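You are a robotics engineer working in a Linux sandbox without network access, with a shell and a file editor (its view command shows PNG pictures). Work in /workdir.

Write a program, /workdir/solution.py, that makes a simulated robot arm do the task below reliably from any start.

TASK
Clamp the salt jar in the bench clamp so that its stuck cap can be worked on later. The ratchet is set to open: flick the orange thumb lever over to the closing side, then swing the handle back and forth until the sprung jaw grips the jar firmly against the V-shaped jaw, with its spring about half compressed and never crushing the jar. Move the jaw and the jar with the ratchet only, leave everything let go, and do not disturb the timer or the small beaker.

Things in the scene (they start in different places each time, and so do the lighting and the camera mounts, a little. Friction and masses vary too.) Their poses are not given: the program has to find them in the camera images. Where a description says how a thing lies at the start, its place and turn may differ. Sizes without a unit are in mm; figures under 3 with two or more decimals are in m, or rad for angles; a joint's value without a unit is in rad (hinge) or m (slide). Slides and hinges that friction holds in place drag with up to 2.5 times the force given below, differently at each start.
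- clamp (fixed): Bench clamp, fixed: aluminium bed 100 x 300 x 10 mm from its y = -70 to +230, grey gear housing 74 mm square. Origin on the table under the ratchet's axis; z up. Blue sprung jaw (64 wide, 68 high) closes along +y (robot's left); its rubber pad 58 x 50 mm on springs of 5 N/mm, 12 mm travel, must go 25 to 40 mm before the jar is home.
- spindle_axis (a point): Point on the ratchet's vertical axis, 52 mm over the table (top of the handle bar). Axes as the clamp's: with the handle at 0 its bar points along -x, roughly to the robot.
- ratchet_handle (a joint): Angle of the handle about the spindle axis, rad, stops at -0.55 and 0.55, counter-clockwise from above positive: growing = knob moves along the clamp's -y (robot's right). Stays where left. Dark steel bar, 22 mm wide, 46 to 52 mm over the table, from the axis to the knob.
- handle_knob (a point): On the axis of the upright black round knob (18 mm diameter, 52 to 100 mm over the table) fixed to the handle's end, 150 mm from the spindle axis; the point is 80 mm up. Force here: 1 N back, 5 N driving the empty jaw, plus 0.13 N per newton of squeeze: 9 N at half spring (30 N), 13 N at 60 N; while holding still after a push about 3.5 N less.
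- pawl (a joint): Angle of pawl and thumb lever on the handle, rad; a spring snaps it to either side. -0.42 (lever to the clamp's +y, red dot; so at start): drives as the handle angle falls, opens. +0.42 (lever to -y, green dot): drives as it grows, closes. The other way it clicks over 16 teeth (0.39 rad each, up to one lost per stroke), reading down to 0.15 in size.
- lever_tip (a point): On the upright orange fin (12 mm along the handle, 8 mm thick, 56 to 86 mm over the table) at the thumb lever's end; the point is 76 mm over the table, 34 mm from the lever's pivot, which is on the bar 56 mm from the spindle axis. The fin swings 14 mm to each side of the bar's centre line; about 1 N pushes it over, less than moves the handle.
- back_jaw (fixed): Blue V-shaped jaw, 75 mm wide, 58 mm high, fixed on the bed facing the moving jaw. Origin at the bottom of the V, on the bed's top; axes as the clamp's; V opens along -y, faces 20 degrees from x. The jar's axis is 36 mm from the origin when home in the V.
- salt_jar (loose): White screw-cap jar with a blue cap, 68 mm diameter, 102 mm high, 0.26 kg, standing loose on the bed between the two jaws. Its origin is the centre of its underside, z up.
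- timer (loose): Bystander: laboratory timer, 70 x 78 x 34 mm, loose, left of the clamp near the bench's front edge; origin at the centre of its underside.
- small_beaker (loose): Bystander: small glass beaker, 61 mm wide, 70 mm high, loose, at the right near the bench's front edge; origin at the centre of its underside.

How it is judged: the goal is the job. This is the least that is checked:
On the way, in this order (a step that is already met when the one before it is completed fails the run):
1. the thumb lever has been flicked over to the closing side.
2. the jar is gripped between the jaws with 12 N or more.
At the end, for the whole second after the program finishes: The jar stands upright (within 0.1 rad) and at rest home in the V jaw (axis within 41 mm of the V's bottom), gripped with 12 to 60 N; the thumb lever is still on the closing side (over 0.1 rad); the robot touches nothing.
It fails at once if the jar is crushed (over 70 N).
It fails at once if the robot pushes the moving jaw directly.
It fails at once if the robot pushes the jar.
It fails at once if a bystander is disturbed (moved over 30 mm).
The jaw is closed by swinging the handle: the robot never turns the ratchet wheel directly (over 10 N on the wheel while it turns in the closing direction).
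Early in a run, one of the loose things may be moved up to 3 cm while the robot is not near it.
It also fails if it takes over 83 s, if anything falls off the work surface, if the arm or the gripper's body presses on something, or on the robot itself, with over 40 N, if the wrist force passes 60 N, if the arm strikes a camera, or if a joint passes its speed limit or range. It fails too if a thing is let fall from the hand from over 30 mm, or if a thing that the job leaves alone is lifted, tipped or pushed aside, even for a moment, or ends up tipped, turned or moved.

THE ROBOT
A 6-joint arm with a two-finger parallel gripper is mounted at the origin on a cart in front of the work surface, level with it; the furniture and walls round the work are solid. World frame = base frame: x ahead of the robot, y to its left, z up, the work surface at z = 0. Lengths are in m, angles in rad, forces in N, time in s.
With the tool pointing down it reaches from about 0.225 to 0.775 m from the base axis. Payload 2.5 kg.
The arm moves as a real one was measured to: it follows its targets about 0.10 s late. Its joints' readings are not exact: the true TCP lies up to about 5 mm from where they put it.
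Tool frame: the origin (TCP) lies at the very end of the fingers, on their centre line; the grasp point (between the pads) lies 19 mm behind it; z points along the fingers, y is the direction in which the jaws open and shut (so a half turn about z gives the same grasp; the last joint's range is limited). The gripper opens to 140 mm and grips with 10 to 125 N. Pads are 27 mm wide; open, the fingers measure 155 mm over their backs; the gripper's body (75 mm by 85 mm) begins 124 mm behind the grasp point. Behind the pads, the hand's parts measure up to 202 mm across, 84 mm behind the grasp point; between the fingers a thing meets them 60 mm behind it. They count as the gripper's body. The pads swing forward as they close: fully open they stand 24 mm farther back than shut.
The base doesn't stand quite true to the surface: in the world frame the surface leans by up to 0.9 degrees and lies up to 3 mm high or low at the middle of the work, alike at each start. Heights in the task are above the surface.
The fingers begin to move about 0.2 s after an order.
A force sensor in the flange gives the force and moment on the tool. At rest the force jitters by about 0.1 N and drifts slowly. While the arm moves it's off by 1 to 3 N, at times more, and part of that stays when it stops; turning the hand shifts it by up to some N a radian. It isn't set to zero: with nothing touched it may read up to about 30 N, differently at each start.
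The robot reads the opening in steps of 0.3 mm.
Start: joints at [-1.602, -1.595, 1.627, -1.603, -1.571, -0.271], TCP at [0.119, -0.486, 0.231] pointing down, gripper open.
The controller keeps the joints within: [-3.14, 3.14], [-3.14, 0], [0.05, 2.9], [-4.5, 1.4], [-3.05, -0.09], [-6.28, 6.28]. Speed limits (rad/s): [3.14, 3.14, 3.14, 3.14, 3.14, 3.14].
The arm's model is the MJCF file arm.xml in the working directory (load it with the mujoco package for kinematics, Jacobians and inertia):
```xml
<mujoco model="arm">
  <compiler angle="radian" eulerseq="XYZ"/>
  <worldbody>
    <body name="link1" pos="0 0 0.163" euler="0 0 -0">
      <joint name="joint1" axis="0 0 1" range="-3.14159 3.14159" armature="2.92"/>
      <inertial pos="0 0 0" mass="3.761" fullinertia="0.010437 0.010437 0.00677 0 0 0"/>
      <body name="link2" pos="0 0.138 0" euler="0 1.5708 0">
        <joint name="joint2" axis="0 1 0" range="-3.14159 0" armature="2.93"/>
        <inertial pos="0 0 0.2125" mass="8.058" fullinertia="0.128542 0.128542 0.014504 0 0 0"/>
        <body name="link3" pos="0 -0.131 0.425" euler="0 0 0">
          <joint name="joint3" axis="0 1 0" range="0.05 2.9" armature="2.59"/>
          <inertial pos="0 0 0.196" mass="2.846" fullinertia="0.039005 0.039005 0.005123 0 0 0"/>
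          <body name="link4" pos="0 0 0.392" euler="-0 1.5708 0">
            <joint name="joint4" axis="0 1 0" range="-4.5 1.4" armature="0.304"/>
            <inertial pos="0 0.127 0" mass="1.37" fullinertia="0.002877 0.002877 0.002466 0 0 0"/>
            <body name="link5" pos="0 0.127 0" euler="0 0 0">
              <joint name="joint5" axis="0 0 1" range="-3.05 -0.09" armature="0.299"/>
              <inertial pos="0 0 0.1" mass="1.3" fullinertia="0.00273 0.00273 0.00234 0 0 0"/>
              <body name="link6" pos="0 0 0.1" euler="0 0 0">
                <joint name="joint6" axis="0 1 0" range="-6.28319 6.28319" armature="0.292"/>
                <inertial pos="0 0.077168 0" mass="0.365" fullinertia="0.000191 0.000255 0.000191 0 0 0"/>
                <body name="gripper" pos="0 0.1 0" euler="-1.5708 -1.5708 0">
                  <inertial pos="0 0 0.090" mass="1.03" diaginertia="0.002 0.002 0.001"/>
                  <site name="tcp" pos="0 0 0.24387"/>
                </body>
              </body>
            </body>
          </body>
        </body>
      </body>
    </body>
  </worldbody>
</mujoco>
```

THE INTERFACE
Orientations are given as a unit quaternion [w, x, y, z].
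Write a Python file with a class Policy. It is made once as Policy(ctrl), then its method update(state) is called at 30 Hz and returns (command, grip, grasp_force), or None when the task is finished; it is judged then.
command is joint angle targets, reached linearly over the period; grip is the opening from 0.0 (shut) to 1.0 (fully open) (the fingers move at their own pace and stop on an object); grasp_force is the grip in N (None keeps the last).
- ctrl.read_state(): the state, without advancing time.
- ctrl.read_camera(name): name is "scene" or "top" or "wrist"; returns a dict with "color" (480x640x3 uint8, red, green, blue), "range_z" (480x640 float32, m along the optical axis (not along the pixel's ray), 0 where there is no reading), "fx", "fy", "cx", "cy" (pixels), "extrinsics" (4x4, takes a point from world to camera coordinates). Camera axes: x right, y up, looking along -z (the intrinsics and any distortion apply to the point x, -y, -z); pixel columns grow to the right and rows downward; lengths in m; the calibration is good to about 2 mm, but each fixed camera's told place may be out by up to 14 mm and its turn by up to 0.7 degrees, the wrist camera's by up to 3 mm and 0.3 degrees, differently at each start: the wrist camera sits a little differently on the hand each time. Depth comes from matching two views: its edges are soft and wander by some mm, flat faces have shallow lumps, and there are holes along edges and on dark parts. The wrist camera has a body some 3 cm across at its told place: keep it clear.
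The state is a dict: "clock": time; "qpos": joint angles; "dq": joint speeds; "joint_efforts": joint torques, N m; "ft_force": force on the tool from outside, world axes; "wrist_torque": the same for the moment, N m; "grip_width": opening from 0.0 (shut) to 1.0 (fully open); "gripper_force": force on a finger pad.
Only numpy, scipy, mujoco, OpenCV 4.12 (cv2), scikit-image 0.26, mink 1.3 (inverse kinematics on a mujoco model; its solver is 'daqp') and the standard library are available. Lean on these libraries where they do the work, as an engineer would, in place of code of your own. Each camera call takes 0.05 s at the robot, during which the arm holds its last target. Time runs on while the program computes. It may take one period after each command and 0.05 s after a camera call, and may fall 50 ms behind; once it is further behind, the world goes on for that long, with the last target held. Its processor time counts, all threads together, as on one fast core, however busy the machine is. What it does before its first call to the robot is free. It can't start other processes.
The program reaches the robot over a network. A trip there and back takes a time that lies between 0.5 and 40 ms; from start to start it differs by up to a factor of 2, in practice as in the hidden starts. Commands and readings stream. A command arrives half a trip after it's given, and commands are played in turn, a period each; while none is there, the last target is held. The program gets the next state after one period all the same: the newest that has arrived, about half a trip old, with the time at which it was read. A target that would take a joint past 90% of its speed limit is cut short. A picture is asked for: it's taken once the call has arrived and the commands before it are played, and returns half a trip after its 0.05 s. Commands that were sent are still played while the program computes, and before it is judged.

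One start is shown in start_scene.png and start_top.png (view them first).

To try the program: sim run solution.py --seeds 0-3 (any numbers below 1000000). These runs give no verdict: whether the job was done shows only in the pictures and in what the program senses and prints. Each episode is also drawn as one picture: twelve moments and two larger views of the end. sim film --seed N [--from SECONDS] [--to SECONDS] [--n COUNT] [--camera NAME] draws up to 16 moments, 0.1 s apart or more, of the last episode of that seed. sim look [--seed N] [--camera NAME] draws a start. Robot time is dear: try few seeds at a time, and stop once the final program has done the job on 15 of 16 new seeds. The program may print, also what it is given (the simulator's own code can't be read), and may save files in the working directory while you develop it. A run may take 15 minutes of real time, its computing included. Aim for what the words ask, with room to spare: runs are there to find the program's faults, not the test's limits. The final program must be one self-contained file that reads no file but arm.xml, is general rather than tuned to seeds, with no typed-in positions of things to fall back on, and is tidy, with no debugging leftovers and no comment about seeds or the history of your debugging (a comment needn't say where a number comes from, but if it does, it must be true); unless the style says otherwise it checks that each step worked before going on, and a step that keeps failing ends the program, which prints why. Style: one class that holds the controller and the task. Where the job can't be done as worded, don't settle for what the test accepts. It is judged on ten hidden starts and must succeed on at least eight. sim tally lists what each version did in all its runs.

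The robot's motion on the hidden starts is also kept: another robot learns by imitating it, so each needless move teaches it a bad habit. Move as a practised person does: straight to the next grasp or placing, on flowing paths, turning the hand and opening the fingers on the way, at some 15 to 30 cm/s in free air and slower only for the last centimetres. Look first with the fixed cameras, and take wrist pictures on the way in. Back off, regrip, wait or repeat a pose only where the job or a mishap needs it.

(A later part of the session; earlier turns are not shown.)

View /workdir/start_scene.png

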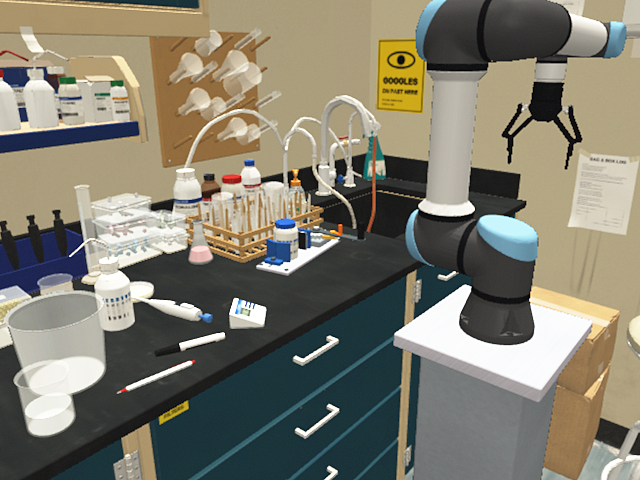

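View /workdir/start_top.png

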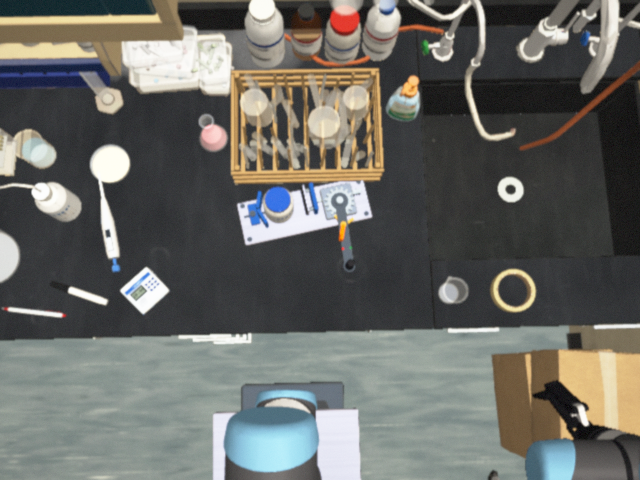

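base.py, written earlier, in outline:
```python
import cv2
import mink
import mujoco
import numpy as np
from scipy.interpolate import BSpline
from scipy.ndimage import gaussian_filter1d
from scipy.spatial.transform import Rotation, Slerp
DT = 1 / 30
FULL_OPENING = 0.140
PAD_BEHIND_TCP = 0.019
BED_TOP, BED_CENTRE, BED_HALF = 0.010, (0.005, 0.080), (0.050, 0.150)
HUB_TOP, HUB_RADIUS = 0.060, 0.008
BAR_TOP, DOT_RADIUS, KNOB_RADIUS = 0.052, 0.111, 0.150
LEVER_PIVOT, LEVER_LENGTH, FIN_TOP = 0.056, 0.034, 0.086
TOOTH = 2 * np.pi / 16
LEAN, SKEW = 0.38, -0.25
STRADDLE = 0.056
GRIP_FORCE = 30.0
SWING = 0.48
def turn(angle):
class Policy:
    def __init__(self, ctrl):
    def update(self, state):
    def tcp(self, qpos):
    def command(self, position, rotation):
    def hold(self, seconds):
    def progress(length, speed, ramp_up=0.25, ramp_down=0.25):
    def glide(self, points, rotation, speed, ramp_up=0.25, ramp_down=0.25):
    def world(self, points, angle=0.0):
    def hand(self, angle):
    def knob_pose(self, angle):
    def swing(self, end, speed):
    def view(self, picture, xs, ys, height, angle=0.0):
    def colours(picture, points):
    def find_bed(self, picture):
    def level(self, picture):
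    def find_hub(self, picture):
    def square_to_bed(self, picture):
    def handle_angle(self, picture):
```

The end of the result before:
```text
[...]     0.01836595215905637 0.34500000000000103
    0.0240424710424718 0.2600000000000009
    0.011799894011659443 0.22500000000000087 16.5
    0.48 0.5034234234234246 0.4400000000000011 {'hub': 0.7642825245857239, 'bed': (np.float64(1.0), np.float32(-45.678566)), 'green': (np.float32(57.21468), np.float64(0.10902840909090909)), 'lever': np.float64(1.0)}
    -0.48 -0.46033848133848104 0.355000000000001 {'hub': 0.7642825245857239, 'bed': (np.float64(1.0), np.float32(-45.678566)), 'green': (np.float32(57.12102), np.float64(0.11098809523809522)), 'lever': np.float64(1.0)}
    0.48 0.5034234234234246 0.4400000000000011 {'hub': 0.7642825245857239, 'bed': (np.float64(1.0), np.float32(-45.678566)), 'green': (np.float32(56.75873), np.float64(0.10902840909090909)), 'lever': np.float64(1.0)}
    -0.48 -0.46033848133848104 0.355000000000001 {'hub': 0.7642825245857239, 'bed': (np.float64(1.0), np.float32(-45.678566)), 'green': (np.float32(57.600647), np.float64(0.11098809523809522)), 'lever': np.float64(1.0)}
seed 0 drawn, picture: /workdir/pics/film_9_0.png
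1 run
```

```bash
cd /workdir; python3 -c "import matplotlib; print(1)"; cat > /tmp/v.py <<'E'
import glob,pickle,numpy as np,cv2,sys
from scipy.spatial.transform import Rotation as R
pics,log,o,q=pickle.load(open(sorted(glob.glob('data/e1*'))[-1],'rb'))
ims=[p[1]['color'][...,::-1].copy() for p in pics]
while len(ims)%3: ims.append(ims[0]*0)
cv2.imwrite('/tmp/a.png',cv2.vconcat([cv2.hconcat(ims[i:i+3]) for i in range(0,len(ims),3)]))
A=R.from_quat(q);f0=[l[0]['ft_force'] for l in log if l[4]==0][-1]
for k,(st,a,p,pc,n) in enumerate(log):
    if n<1 or k%2: continue
    H=A*R.from_rotvec([0,0,a]);f=H.inv().apply(st['ft_force']-f0)
    print(f"{st['clock']:.2f} n{n} a={a:.3f} f={np.round(f,1)} e={np.round(H.inv().apply(p-pc)*1e3,1)} w={st['grip_width']*140:.1f} {st['gripper_force']:.0f}")
E
python3 /tmp/v.py
```

View /tmp/a.png

```text
2.62 n1 a=-0.007 f=[-0.1 -0.5 -0.2] e=[-0.2 -0.   0.4] w=56.1 0
2.68 n1 a=-0.007 f=[-0.2 -0.7 -0.1] e=[-1.4 -0.3  2.8] w=56.1 0
2.75 n1 a=-0.007 f=[-0.4 -0.3  0.1] e=[-3.9 -0.7  7.5] w=56.1 0
2.82 n1 a=-0.007 f=[-0.4 -0.4  1. ] e=[-6.3 -1.3 12.4] w=56.1 0
2.88 n1 a=-0.007 f=[-0.3 -1.1  1.2] e=[-7.6 -1.5 15.2] w=56.1 0
2.95 n1 a=-0.007 f=[ 0.5 -0.1  1.5] e=[-8.  -1.6 16.1] w=56.1 0
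3.02 n1 a=-0.007 f=[-1.1 -1.8  1.4] e=[-8.  -1.5 16.3] w=56.1 0
3.08 n1 a=-0.007 f=[1.  0.9 1. ] e=[-7.8 -1.4 16.4] w=56.1 0
3.15 n1 a=-0.007 f=[ 0.2 -0.3 -0.1] e=[-7.6 -1.3 16.6] w=56.1 0
3.22 n1 a=-0.007 f=[-0.6 -1.   1.3] e=[-7.1 -1.1 16.8] w=56.1 0
3.28 n1 a=-0.007 f=[ 0.3 -0.3  0.5] e=[-5.8 -0.1 17.2] w=56.1 0
3.35 n1 a=-0.007 f=[-0.6 -1.2  0.8] e=[-4.   5.9 15. ] w=56.1 0
3.42 n1 a=-0.007 f=[-1.   1.1  0.4] e=[-2.3 12.7 10.1] w=56.1 0
3.48 n1 a=-0.007 f=[ 0.2  2.2 -0.6] e=[-1.3 16.6  5.5] w=56.1 0
3.55 n1 a=-0.007 f=[ 0.3 -0.1 -1.3] e=[-0.7 17.1  2.6] w=56.1 0
3.62 n1 a=-0.007 f=[-0.3  1.4 -1.4] e=[-0.3 14.   1. ] w=56.1 0
3.68 n1 a=-0.007 f=[ 0.  -0.1  0.3] e=[-0.1  8.4  0.3] w=56.1 0
3.75 n1 a=-0.007 f=[ 0.  -0.2 -0.7] e=[-0.1  3.3  0. ] w=56.1 0
3.82 n1 a=-0.007 f=[0.4 0.8 1.4] e=[-0.   1.1 -0. ] w=56.1 1
3.97 n2 a=-0.007 f=[-0.6  2.2  1.5] e=[ 0.3 -0.1  0. ] w=56.1 1
4.03 n2 a=-0.007 f=[-0.6  2.2  1.6] e=[ 1.5 -2.6  0. ] w=56.1 1
4.10 n2 a=-0.007 f=[ 1.1 -0.   0.4] e=[ 4.5 -7.3  0.1] w=56.1 0
4.17 n2 a=-0.007 f=[ 0.5 -1.7  0. ] e=[  8.3 -11.5   0.2] w=56.1 0
4.23 n2 a=-0.007 f=[ 1.  -2.1  0.6] e=[ 11.7 -12.6   0.3] w=56.1 0
4.30 n2 a=-0.007 f=[ 1.5 -0.4  0.2] e=[ 14.2 -11.2   0.5] w=56.1 0
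4.37 n2 a=-0.007 f=[-0.   1.  -0.8] e=[15.9 -8.9  0.7] w=56.1 0
4.43 n2 a=-0.007 f=[0.6 1.4 0.1] e=[17.2 -6.4  0.9] w=56.1 0
4.50 n2 a=-0.007 f=[ 1.4  1.  -0.5] e=[17.9 -4.2  1. ] w=56.1 0
4.57 n2 a=-0.007 f=[ 2.3  1.6 -0.7] e=[17.5 -2.2  1. ] w=56.1 0
4.63 n2 a=-0.007 f=[ 2.   2.  -0.3] e=[14.1 -0.8  0.9] w=56.1 0
4.70 n2 a=-0.007 f=[0.5 1.1 0.7] e=[ 8.4 -0.1  0.5] w=56.1 0
4.77 n2 a=-0.007 f=[-0.   1.1 -0. ] e=[3.4 0.1 0.2] w=56.1 0
4.83 n2 a=-0.007 f=[ 1.4  1.9 -0.3] e=[1.  0.  0.1] w=56.1 0
4.98 n3 a=-0.007 f=[ 1.9  2.1 -0.3] e=[ 0.1 -0.   0.1] w=56.1 0
5.05 n3 a=-0.007 f=[ 1.6  2.  -0.2] e=[ 0. -0.  0.] w=56.1 0
5.12 n3 a=-0.007 f=[ 1.6  2.  -0.2] e=[0. 0. 0.] w=56.1 0
5.18 n3 a=-0.007 f=[ 1.7  2.  -0.3] e=[-0.  0. -0.] w=56.1 0
5.25 n3 a=-0.007 f=[ 1.5  1.6 -0.2] e=[ 0.  0. -0.] w=42.1 0
5.32 n3 a=-0.007 f=[ 1.5  1.9 -0.1] e=[-0.  0. -0.] w=25.3 0
5.38 n3 a=-0.007 f=[-3.2  2.9  5.2] e=[-0.1 -0.3  0.1] w=16.5 32
5.45 n3 a=-0.007 f=[-2.7  2.2  4.5] e=[-0.1 -0.3  0.1] w=16.5 32
5.52 n3 a=-0.007 f=[-2.8  2.   4.4] e=[-0.1 -0.3  0.2] w=16.5 32
5.58 n3 a=-0.007 f=[-2.6  2.1  4.3] e=[-0.1 -0.3  0.2] w=16.5 32
5.65 n3 a=-0.007 f=[-2.8  2.2  4.5] e=[-0.1 -0.3  0.1] w=16.5 32
5.72 n3 a=-0.007 f=[-2.6  2.3  4.1] e=[-0.1 -0.3  0.2] w=16.5 32
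5.78 n3 a=-0.007 f=[-2.7  2.   4.3] e=[-0.1 -0.3  0.1] w=16.5 32
5.85 n3 a=-0.007 f=[-2.7  2.1  4.3] e=[-0.1 -0.3  0.2] w=16.5 32
5.92 n3 a=-0.007 f=[-2.5  2.2  4.3] e=[-0.1 -0.3  0.1] w=16.5 32
5.98 n3 a=-0.007 f=[-2.8  2.1  4.4] e=[-0.1 -0.3  0.1] w=16.5 32
6.05 n3 a=-0.007 f=[-2.7  2.   4.4] e=[-0.1 -0.3  0.2] w=16.5 32
6.12 n3 a=-0.007 f=[-2.6  2.1  4.3] e=[-0.1 -0.3  0.2] w=16.5 32
6.27 n4 a=-0.004 f=[-2.6  1.9  4.3] e=[-0.1  0.1  0.2] w=16.5 32
6.33 n4 a=0.014 f=[-2.7  2.4  4.5] e=[-0.1  2.7  0.1] w=16.5 32
6.40 n4 a=0.053 f=[-3.9  4.1  5.4] e=[0.  8.  0.1] w=16.5 32
6.47 n4 a=0.105 f=[-4.9  4.7  5.8] e=[ 0.4 13.4  0.1] w=16.5 32
6.53 n4 a=0.157 f=[-6.3  3.7  6.8] e=[ 0.7 16.3  0.1] w=16.5 33
6.60 n4 a=0.210 f=[-5.1  2.7  6.7] e=[ 0.9 17.1  0.3] w=16.5 32
6.67 n4 a=0.263 f=[-1.8  2.   7.1] e=[ 1.  17.3  0.4] w=16.5 32
6.73 n4 a=0.315 f=[-3.1  1.9  8.3] e=[ 1.1 17.2  0.5] w=16.5 32
6.80 n4 a=0.368 f=[-2.5  2.   8.2] e=[ 1.2 17.1  0.6] w=16.5 33
6.87 n4 a=0.420 f=[-1.   2.4 11.6] e=[ 1.2 16.9  0.7] w=16.5 33
6.93 n4 a=0.459 f=[-2.1  4.4 14.5] e=[ 1.1 15.1  0.8] w=16.5 33
7.00 n4 a=0.477 f=[-2.   4.6 15.4] e=[ 0.8 10.3  0.9] w=16.5 33
7.07 n4 a=0.480 f=[-1.6  4.3 16.4] e=[0.6 4.6 1.1] w=16.5 33
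7.13 n4 a=0.480 f=[-0.7  4.3 17.4] e=[0.6 1.  1.1] w=16.5 33
7.20 n4 a=0.480 f=[-0.5  4.2 16.7] e=[ 0.6 -0.3  1.2] w=16.5 33
7.27 n4 a=0.480 f=[-0.9  4.4 16.7] e=[ 0.6 -0.6  1.2] w=16.5 33
7.33 n4 a=0.480 f=[-1.   3.9 16.4] e=[ 0.6 -0.7  1.2] w=16.5 33
7.40 n5 a=0.480 f=[-0.8  3.4 16.2] e=[ 0.7 -0.7  1.2] w=16.5 33
7.55 n5 a=0.471 f=[-0.8  3.3 16. ] e=[ 0.7 -2.   1.2] w=16.5 33
7.62 n5 a=0.442 f=[ 0.5  0.8 13.9] e=[ 0.9 -6.1  1.2] w=16.5 33
7.68 n5 a=0.395 f=[ 1.1 -0.7 11.8] e=[  1.3 -11.7   1.2] w=16.5 33
7.75 n5 a=0.342 f=[ 2.2 -3.1  9.7] e=[  1.8 -16.    1.1] w=16.5 32
7.82 n5 a=0.289 f=[ 2.2 -2.7  8.7] e=[  2.  -17.8   1. ] w=16.5 32
7.88 n5 a=0.237 f=[ 1.2 -1.5  9.2] e=[  2.  -18.1   0.9] w=16.5 32
7.95 n5 a=0.184 f=[-0.2 -1.6  7.2] e=[  1.9 -18.1   0.8] w=16.5 32
8.02 n5 a=0.132 f=[-0.6 -2.8  4.9] e=[  1.8 -18.1   0.7] w=16.5 32
8.08 n5 a=0.079 f=[-0.3 -0.6  5.2] e=[  1.7 -18.    0.6] w=16.5 32
8.15 n5 a=0.026 f=[-3.3 -2.   4.2] e=[  1.6 -18.    0.4] w=16.5 32
8.22 n5 a=-0.026 f=[-3.7  0.1  4.6] e=[  1.5 -18.    0.3] w=16.5 32
8.28 n5 a=-0.079 f=[-3.1 -0.4  3.7] e=[  1.4 -18.    0.2] w=16.5 32
8.35 n5 a=-0.132 f=[-6.5 -1.9  5.1] e=[  1.2 -18.    0.1] w=16.5 32
8.42 n5 a=-0.184 f=[-7.3 -0.8  5.2] e=[  1.1 -18.   -0.1] w=16.5 32
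8.48 n5 a=-0.237 f=[-8.6 -0.7  6.2] e=[  1.  -18.1  -0.2] w=16.5 32
8.55 n5 a=-0.289 f=[-10.   -0.3   5.7] e=[  0.9 -18.1  -0.3] w=16.5 33
8.62 n5 a=-0.342 f=[-11.8  -1.5   6.8] e=[  0.8 -18.1  -0.3] w=16.5 33
8.68 n5 a=-0.395 f=[-13.2  -0.2   6.6] e=[  0.7 -18.1  -0.5] w=16.5 33
8.75 n5 a=-0.442 f=[-13.8   2.    8.9] e=[  0.5 -17.3  -0.5] w=16.5 33
8.82 n5 a=-0.471 f=[-17.1   2.6   7.9] e=[ -0.  -14.   -0.6] w=16.5 33
8.88 n5 a=-0.480 f=[-17.3   3.8   8.3] e=[-0.6 -8.4 -0.7] w=16.5 33
8.95 n5 a=-0.480 f=[-17.2   2.7   7.3] e=[-0.9 -3.4 -0.7] w=16.5 33
9.02 n5 a=-0.480 f=[-15.4   3.8   7.7] e=[-1.  -1.  -0.7] w=16.5 33
9.08 n5 a=-0.480 f=[-16.2   3.1   8.5] e=[-1.  -0.3 -0.7] w=16.5 33
9.15 n5 a=-0.480 f=[-15.9   3.4   8.4] e=[-1.1 -0.2 -0.7] w=16.5 33
9.22 n5 a=-0.480 f=[-15.9   3.4   8.5] e=[-1.1 -0.2 -0.7] w=16.5 33
9.37 n6 a=-0.477 f=[-15.7   3.9   8.3] e=[-1.   0.2 -0.7] w=16.5 33
9.43 n6 a=-0.459 f=[-15.7   4.4   8.5] e=[-1.   2.8 -0.7] w=16.5 33
9.50 n6 a=-0.420 f=[-15.9   7.9   8.7] e=[-0.9  8.2 -0.7] w=16.5 33
9.57 n6 a=-0.368 f=[-15.7   9.    9.6] e=[-0.6 13.6 -0.8] w=16.5 33
9.63 n6 a=-0.316 f=[-15.8   9.3  11.6] e=[-0.3 16.6 -0.8] w=16.5 33
9.70 n6 a=-0.263 f=[-17.4   9.4  11.6] e=[-0.1 17.5 -0.7] w=16.5 33
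9.77 n6 a=-0.210 f=[-17.2   9.   11.8] e=[ 0.  17.7 -0.6] w=16.5 33
9.83 n6 a=-0.158 f=[-18.6  14.3  16.6] e=[ 0.2 17.9 -0.6] w=16.5 34
9.90 n6 a=-0.105 f=[-17.4  13.3  14.1] e=[ 0.3 17.8 -0.4] w=16.5 34
9.97 n6 a=-0.053 f=[-16.3  11.7  11.5] e=[ 0.4 17.8 -0.3] w=16.5 33
10.03 n6 a=0.000 f=[-11.2  12.3   9.9] e=[ 0.5 17.7 -0.3] w=16.5 33
10.10 n6 a=0.053 f=[-9.3  9.1 11.7] e=[ 0.6 17.7 -0.1] w=16.5 33
10.17 n6 a=0.105 f=[-9.2 10.5 10.2] e=[ 0.7 17.6 -0. ] w=16.5 33
10.23 n6 a=0.158 f=[-8.9 10.1 11.3] e=[ 0.8 17.6  0.1] w=16.5 33
10.30 n6 a=0.210 f=[-6.5  7.1 11.9] e=[ 0.9 17.5  0.2] w=16.5 33
10.37 n6 a=0.263 f=[-5.8  6.  10.4] e=[ 1.  17.4  0.3] w=16.5 33
10.43 n6 a=0.316 f=[-3.8  6.7 11.7] e=[ 1.1 17.4  0.5] w=16.5 33
10.50 n6 a=0.368 f=[-3.9  5.5 13.7] e=[ 1.2 17.3  0.6] w=16.5 33
10.57 n6 a=0.420 f=[-3.4  4.8 13.5] e=[ 1.3 17.   0.7] w=16.5 33
10.63 n6 a=0.459 f=[-2.6  2.7 14.1] e=[ 1.1 15.   0.8] w=16.5 33
10.70 n6 a=0.477 f=[-1.1  2.7 16.5] e=[ 0.8 10.3  1. ] w=16.5 33
10.77 n6 a=0.480 f=[-2.   3.3 15.8] e=[0.6 4.6 1.1] w=16.5 33
10.83 n6 a=0.480 f=[-1.   3.1 16.1] e=[0.6 1.  1.1] w=16.5 33
10.90 n6 a=0.480 f=[-0.6  3.7 16.8] e=[ 0.6 -0.3  1.2] w=16.5 33
10.97 n6 a=0.480 f=[-1.   4.3 16.8] e=[ 0.7 -0.6  1.2] w=16.5 33
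11.03 n6 a=0.480 f=[-1.3  4.  16.6] e=[ 0.7 -0.7  1.2] w=16.5 33
11.10 n7 a=0.480 f=[-1.2  3.5 16. ] e=[ 0.7 -0.7  1.2] w=16.5 33
11.25 n7 a=0.471 f=[-1.1  3.5 15.7] e=[ 0.7 -2.   1.2] w=16.5 33
11.32 n7 a=0.442 f=[-0.3  1.  13.7] e=[ 0.9 -6.1  1.2] w=16.5 33
11.38 n7 a=0.395 f=[ 1.  -1.  11.7] e=[  1.3 -11.7   1.2] w=16.5 33
11.45 n7 a=0.342 f=[ 2.3 -4.3  7.9] e=[  1.8 -16.    1.1] w=16.5 32
11.52 n7 a=0.289 f=[ 1.3 -3.4  7.9] e=[  2.  -17.7   1. ] w=16.5 32
11.58 n7 a=0.237 f=[ 0.5 -1.9  7.4] e=[  1.9 -18.1   0.9] w=16.5 32
11.65 n7 a=0.184 f=[ 1.2 -3.   7.8] e=[  1.9 -18.1   0.8] w=16.5 32
11.72 n7 a=0.132 f=[-0.2 -3.4  5.9] e=[  1.8 -18.1   0.7] w=16.5 32
11.78 n7 a=0.079 f=[-0.3 -3.1  5. ] e=[  1.7 -18.    0.6] w=16.5 32
11.85 n7 a=0.026 f=[-2.6 -2.2  5.2] e=[  1.6 -18.    0.5] w=16.5 32
11.92 n7 a=-0.026 f=[-1.1 -1.4  5.3] e=[  1.5 -18.    0.3] w=16.5 32
11.98 n7 a=-0.079 f=[-3.3 -1.3  4.4] e=[  1.4 -18.    0.2] w=16.5 32
12.05 n7 a=-0.132 f=[-5.3  0.2  3. ] e=[  1.2 -18.    0.1] w=16.5 32
12.12 n7 a=-0.184 f=[-5.9 -0.9  4.7] e=[  1.1 -18.   -0.1] w=16.5 32
12.18 n7 a=-0.237 f=[-7.6 -0.   5.4] e=[  1.  -18.   -0.2] w=16.5 32
12.25 n7 a=-0.289 f=[-10.6   1.8   6. ] e=[  0.9 -18.1  -0.3] w=16.5 33
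12.32 n7 a=-0.342 f=[-12.    1.2   7.3] e=[  0.8 -18.1  -0.3] w=16.5 33
12.38 n7 a=-0.395 f=[-14.5   1.    7. ] e=[  0.7 -18.1  -0.5] w=16.5 33
12.45 n7 a=-0.442 f=[-17.2   0.8   9.8] e=[  0.5 -17.3  -0.6] w=16.5 33
12.52 n7 a=-0.471 f=[-17.7   3.4   8.8] e=[ -0.  -14.   -0.7] w=16.5 33
12.58 n7 a=-0.480 f=[-16.9   4.7   8.7] e=[-0.6 -8.4 -0.7] w=16.5 33
12.65 n7 a=-0.480 f=[-15.5   4.8   8.1] e=[-0.9 -3.4 -0.7] w=16.5 33
12.72 n7 a=-0.480 f=[-15.1   4.    7.1] e=[-1.  -1.  -0.7] w=16.5 33
12.78 n7 a=-0.480 f=[-15.6   4.5   8.6] e=[-1.  -0.3 -0.7] w=16.5 33
12.85 n7 a=-0.480 f=[-15.5   4.3   8.6] e=[-1.  -0.2 -0.7] w=16.5 33
12.92 n7 a=-0.480 f=[-15.4   4.3   8.5] e=[-1.  -0.2 -0.7] w=16.5 33
Traceback (most recent call last):
  File "<string>", line 1, in <module>
    import matplotlib; print(1)
    ^^^^^^^^^^^^^^^^^
ModuleNotFoundError: No module named 'matplotlib'
```

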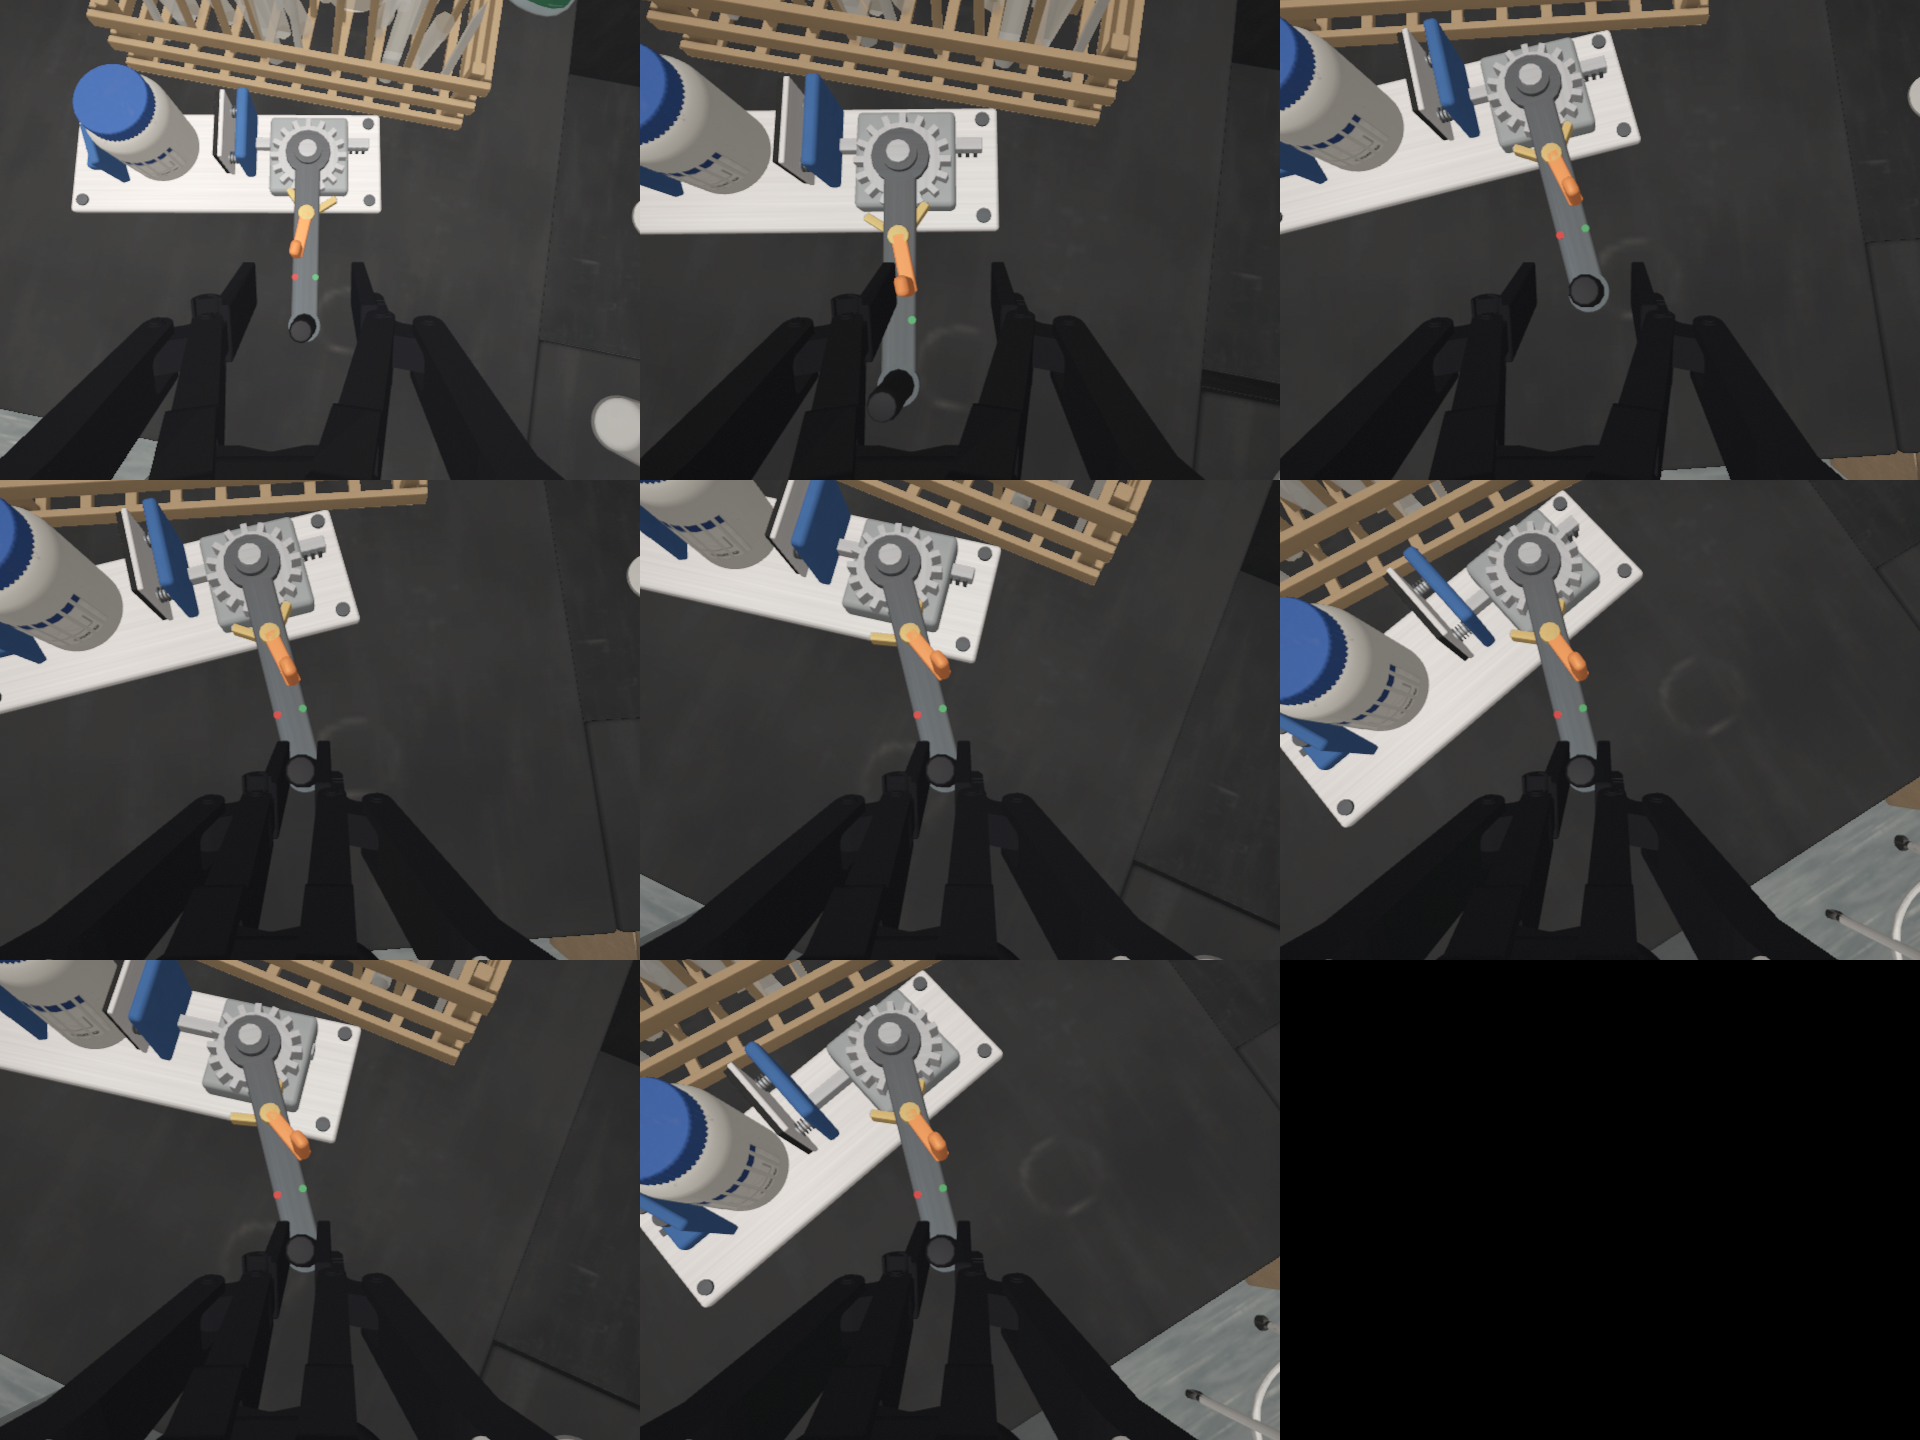

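```bash
cd /workdir; cat > /tmp/v.py <<'E'
import glob,pickle,numpy as np,cv2,sys
sys.path.insert(0,'.')
from base import *
pics,log,o,q=pickle.load(open(sorted(glob.glob('data/e1*'))[-1],'rb'))
P=Policy(None);P.scores={};r=[]
for k in (0,3,4,5,6,7):
    tag,p=pics[k][:2];P.origin=o.copy();P.axes=Rotation.from_quat(q);P.find_hub(p);print(tag,P.axes.inv().apply(P.origin-o)*1e3);P.square_to_bed(p);print(P.scores,(P.axes.inv()*Rotation.from_quat(q)).as_rotvec())
    s=.0002;im=P.view(p,np.arange(.06,-.03,-s),np.arange(.22,.04,-s),.068)[...,::-1].astype('u1').copy()
    for a in range(0,im.shape[0],50):
        for b in range(0,im.shape[1],50): cv2.circle(im,(b,a),3 if (a==200 or b==600) else 1,(0,0,255),-1)
    r.append(im[:450,:900])
cv2.imwrite('/tmp/a.png',cv2.vconcat([cv2.hconcat(r[i:i+2]) for i in (0,2,4)]))
p=pics[7][1]
c=p;z=c['range_z'];v,u=np.mgrid[:480,:640]
W=np.stack([(u-c['cx'])/c['fx']*z,-(v-c['cy'])/c['fy']*z,-z],-1);T=np.linalg.inv(c['extrinsics']);W=W@T[:3,:3].T+T[:3,3]
L=(W-P.origin)@P.axes.as_matrix();col=c['color'].astype(int);m=(col[...,2]-col[...,0]>50)&(z>0)&(L[...,1]>.15)&(L[...,0]<-.005)&(L[...,2]<.085)
print(np.percentile(L[m][:,2],[50,80,90,95,99]))
E
python3 /tmp/v.py
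```

View /tmp/a.png

```text
Traceback (most recent call last):
  File "/tmp/v.py", line 5, in <module>
    P=Policy(None);P.scores={};r=[]
  File "/workdir/base.py", line 44, in __init__
    self.steps = self.job()
                 ^^^^^^^^
AttributeError: 'Policy' object has no attribute 'job'
```

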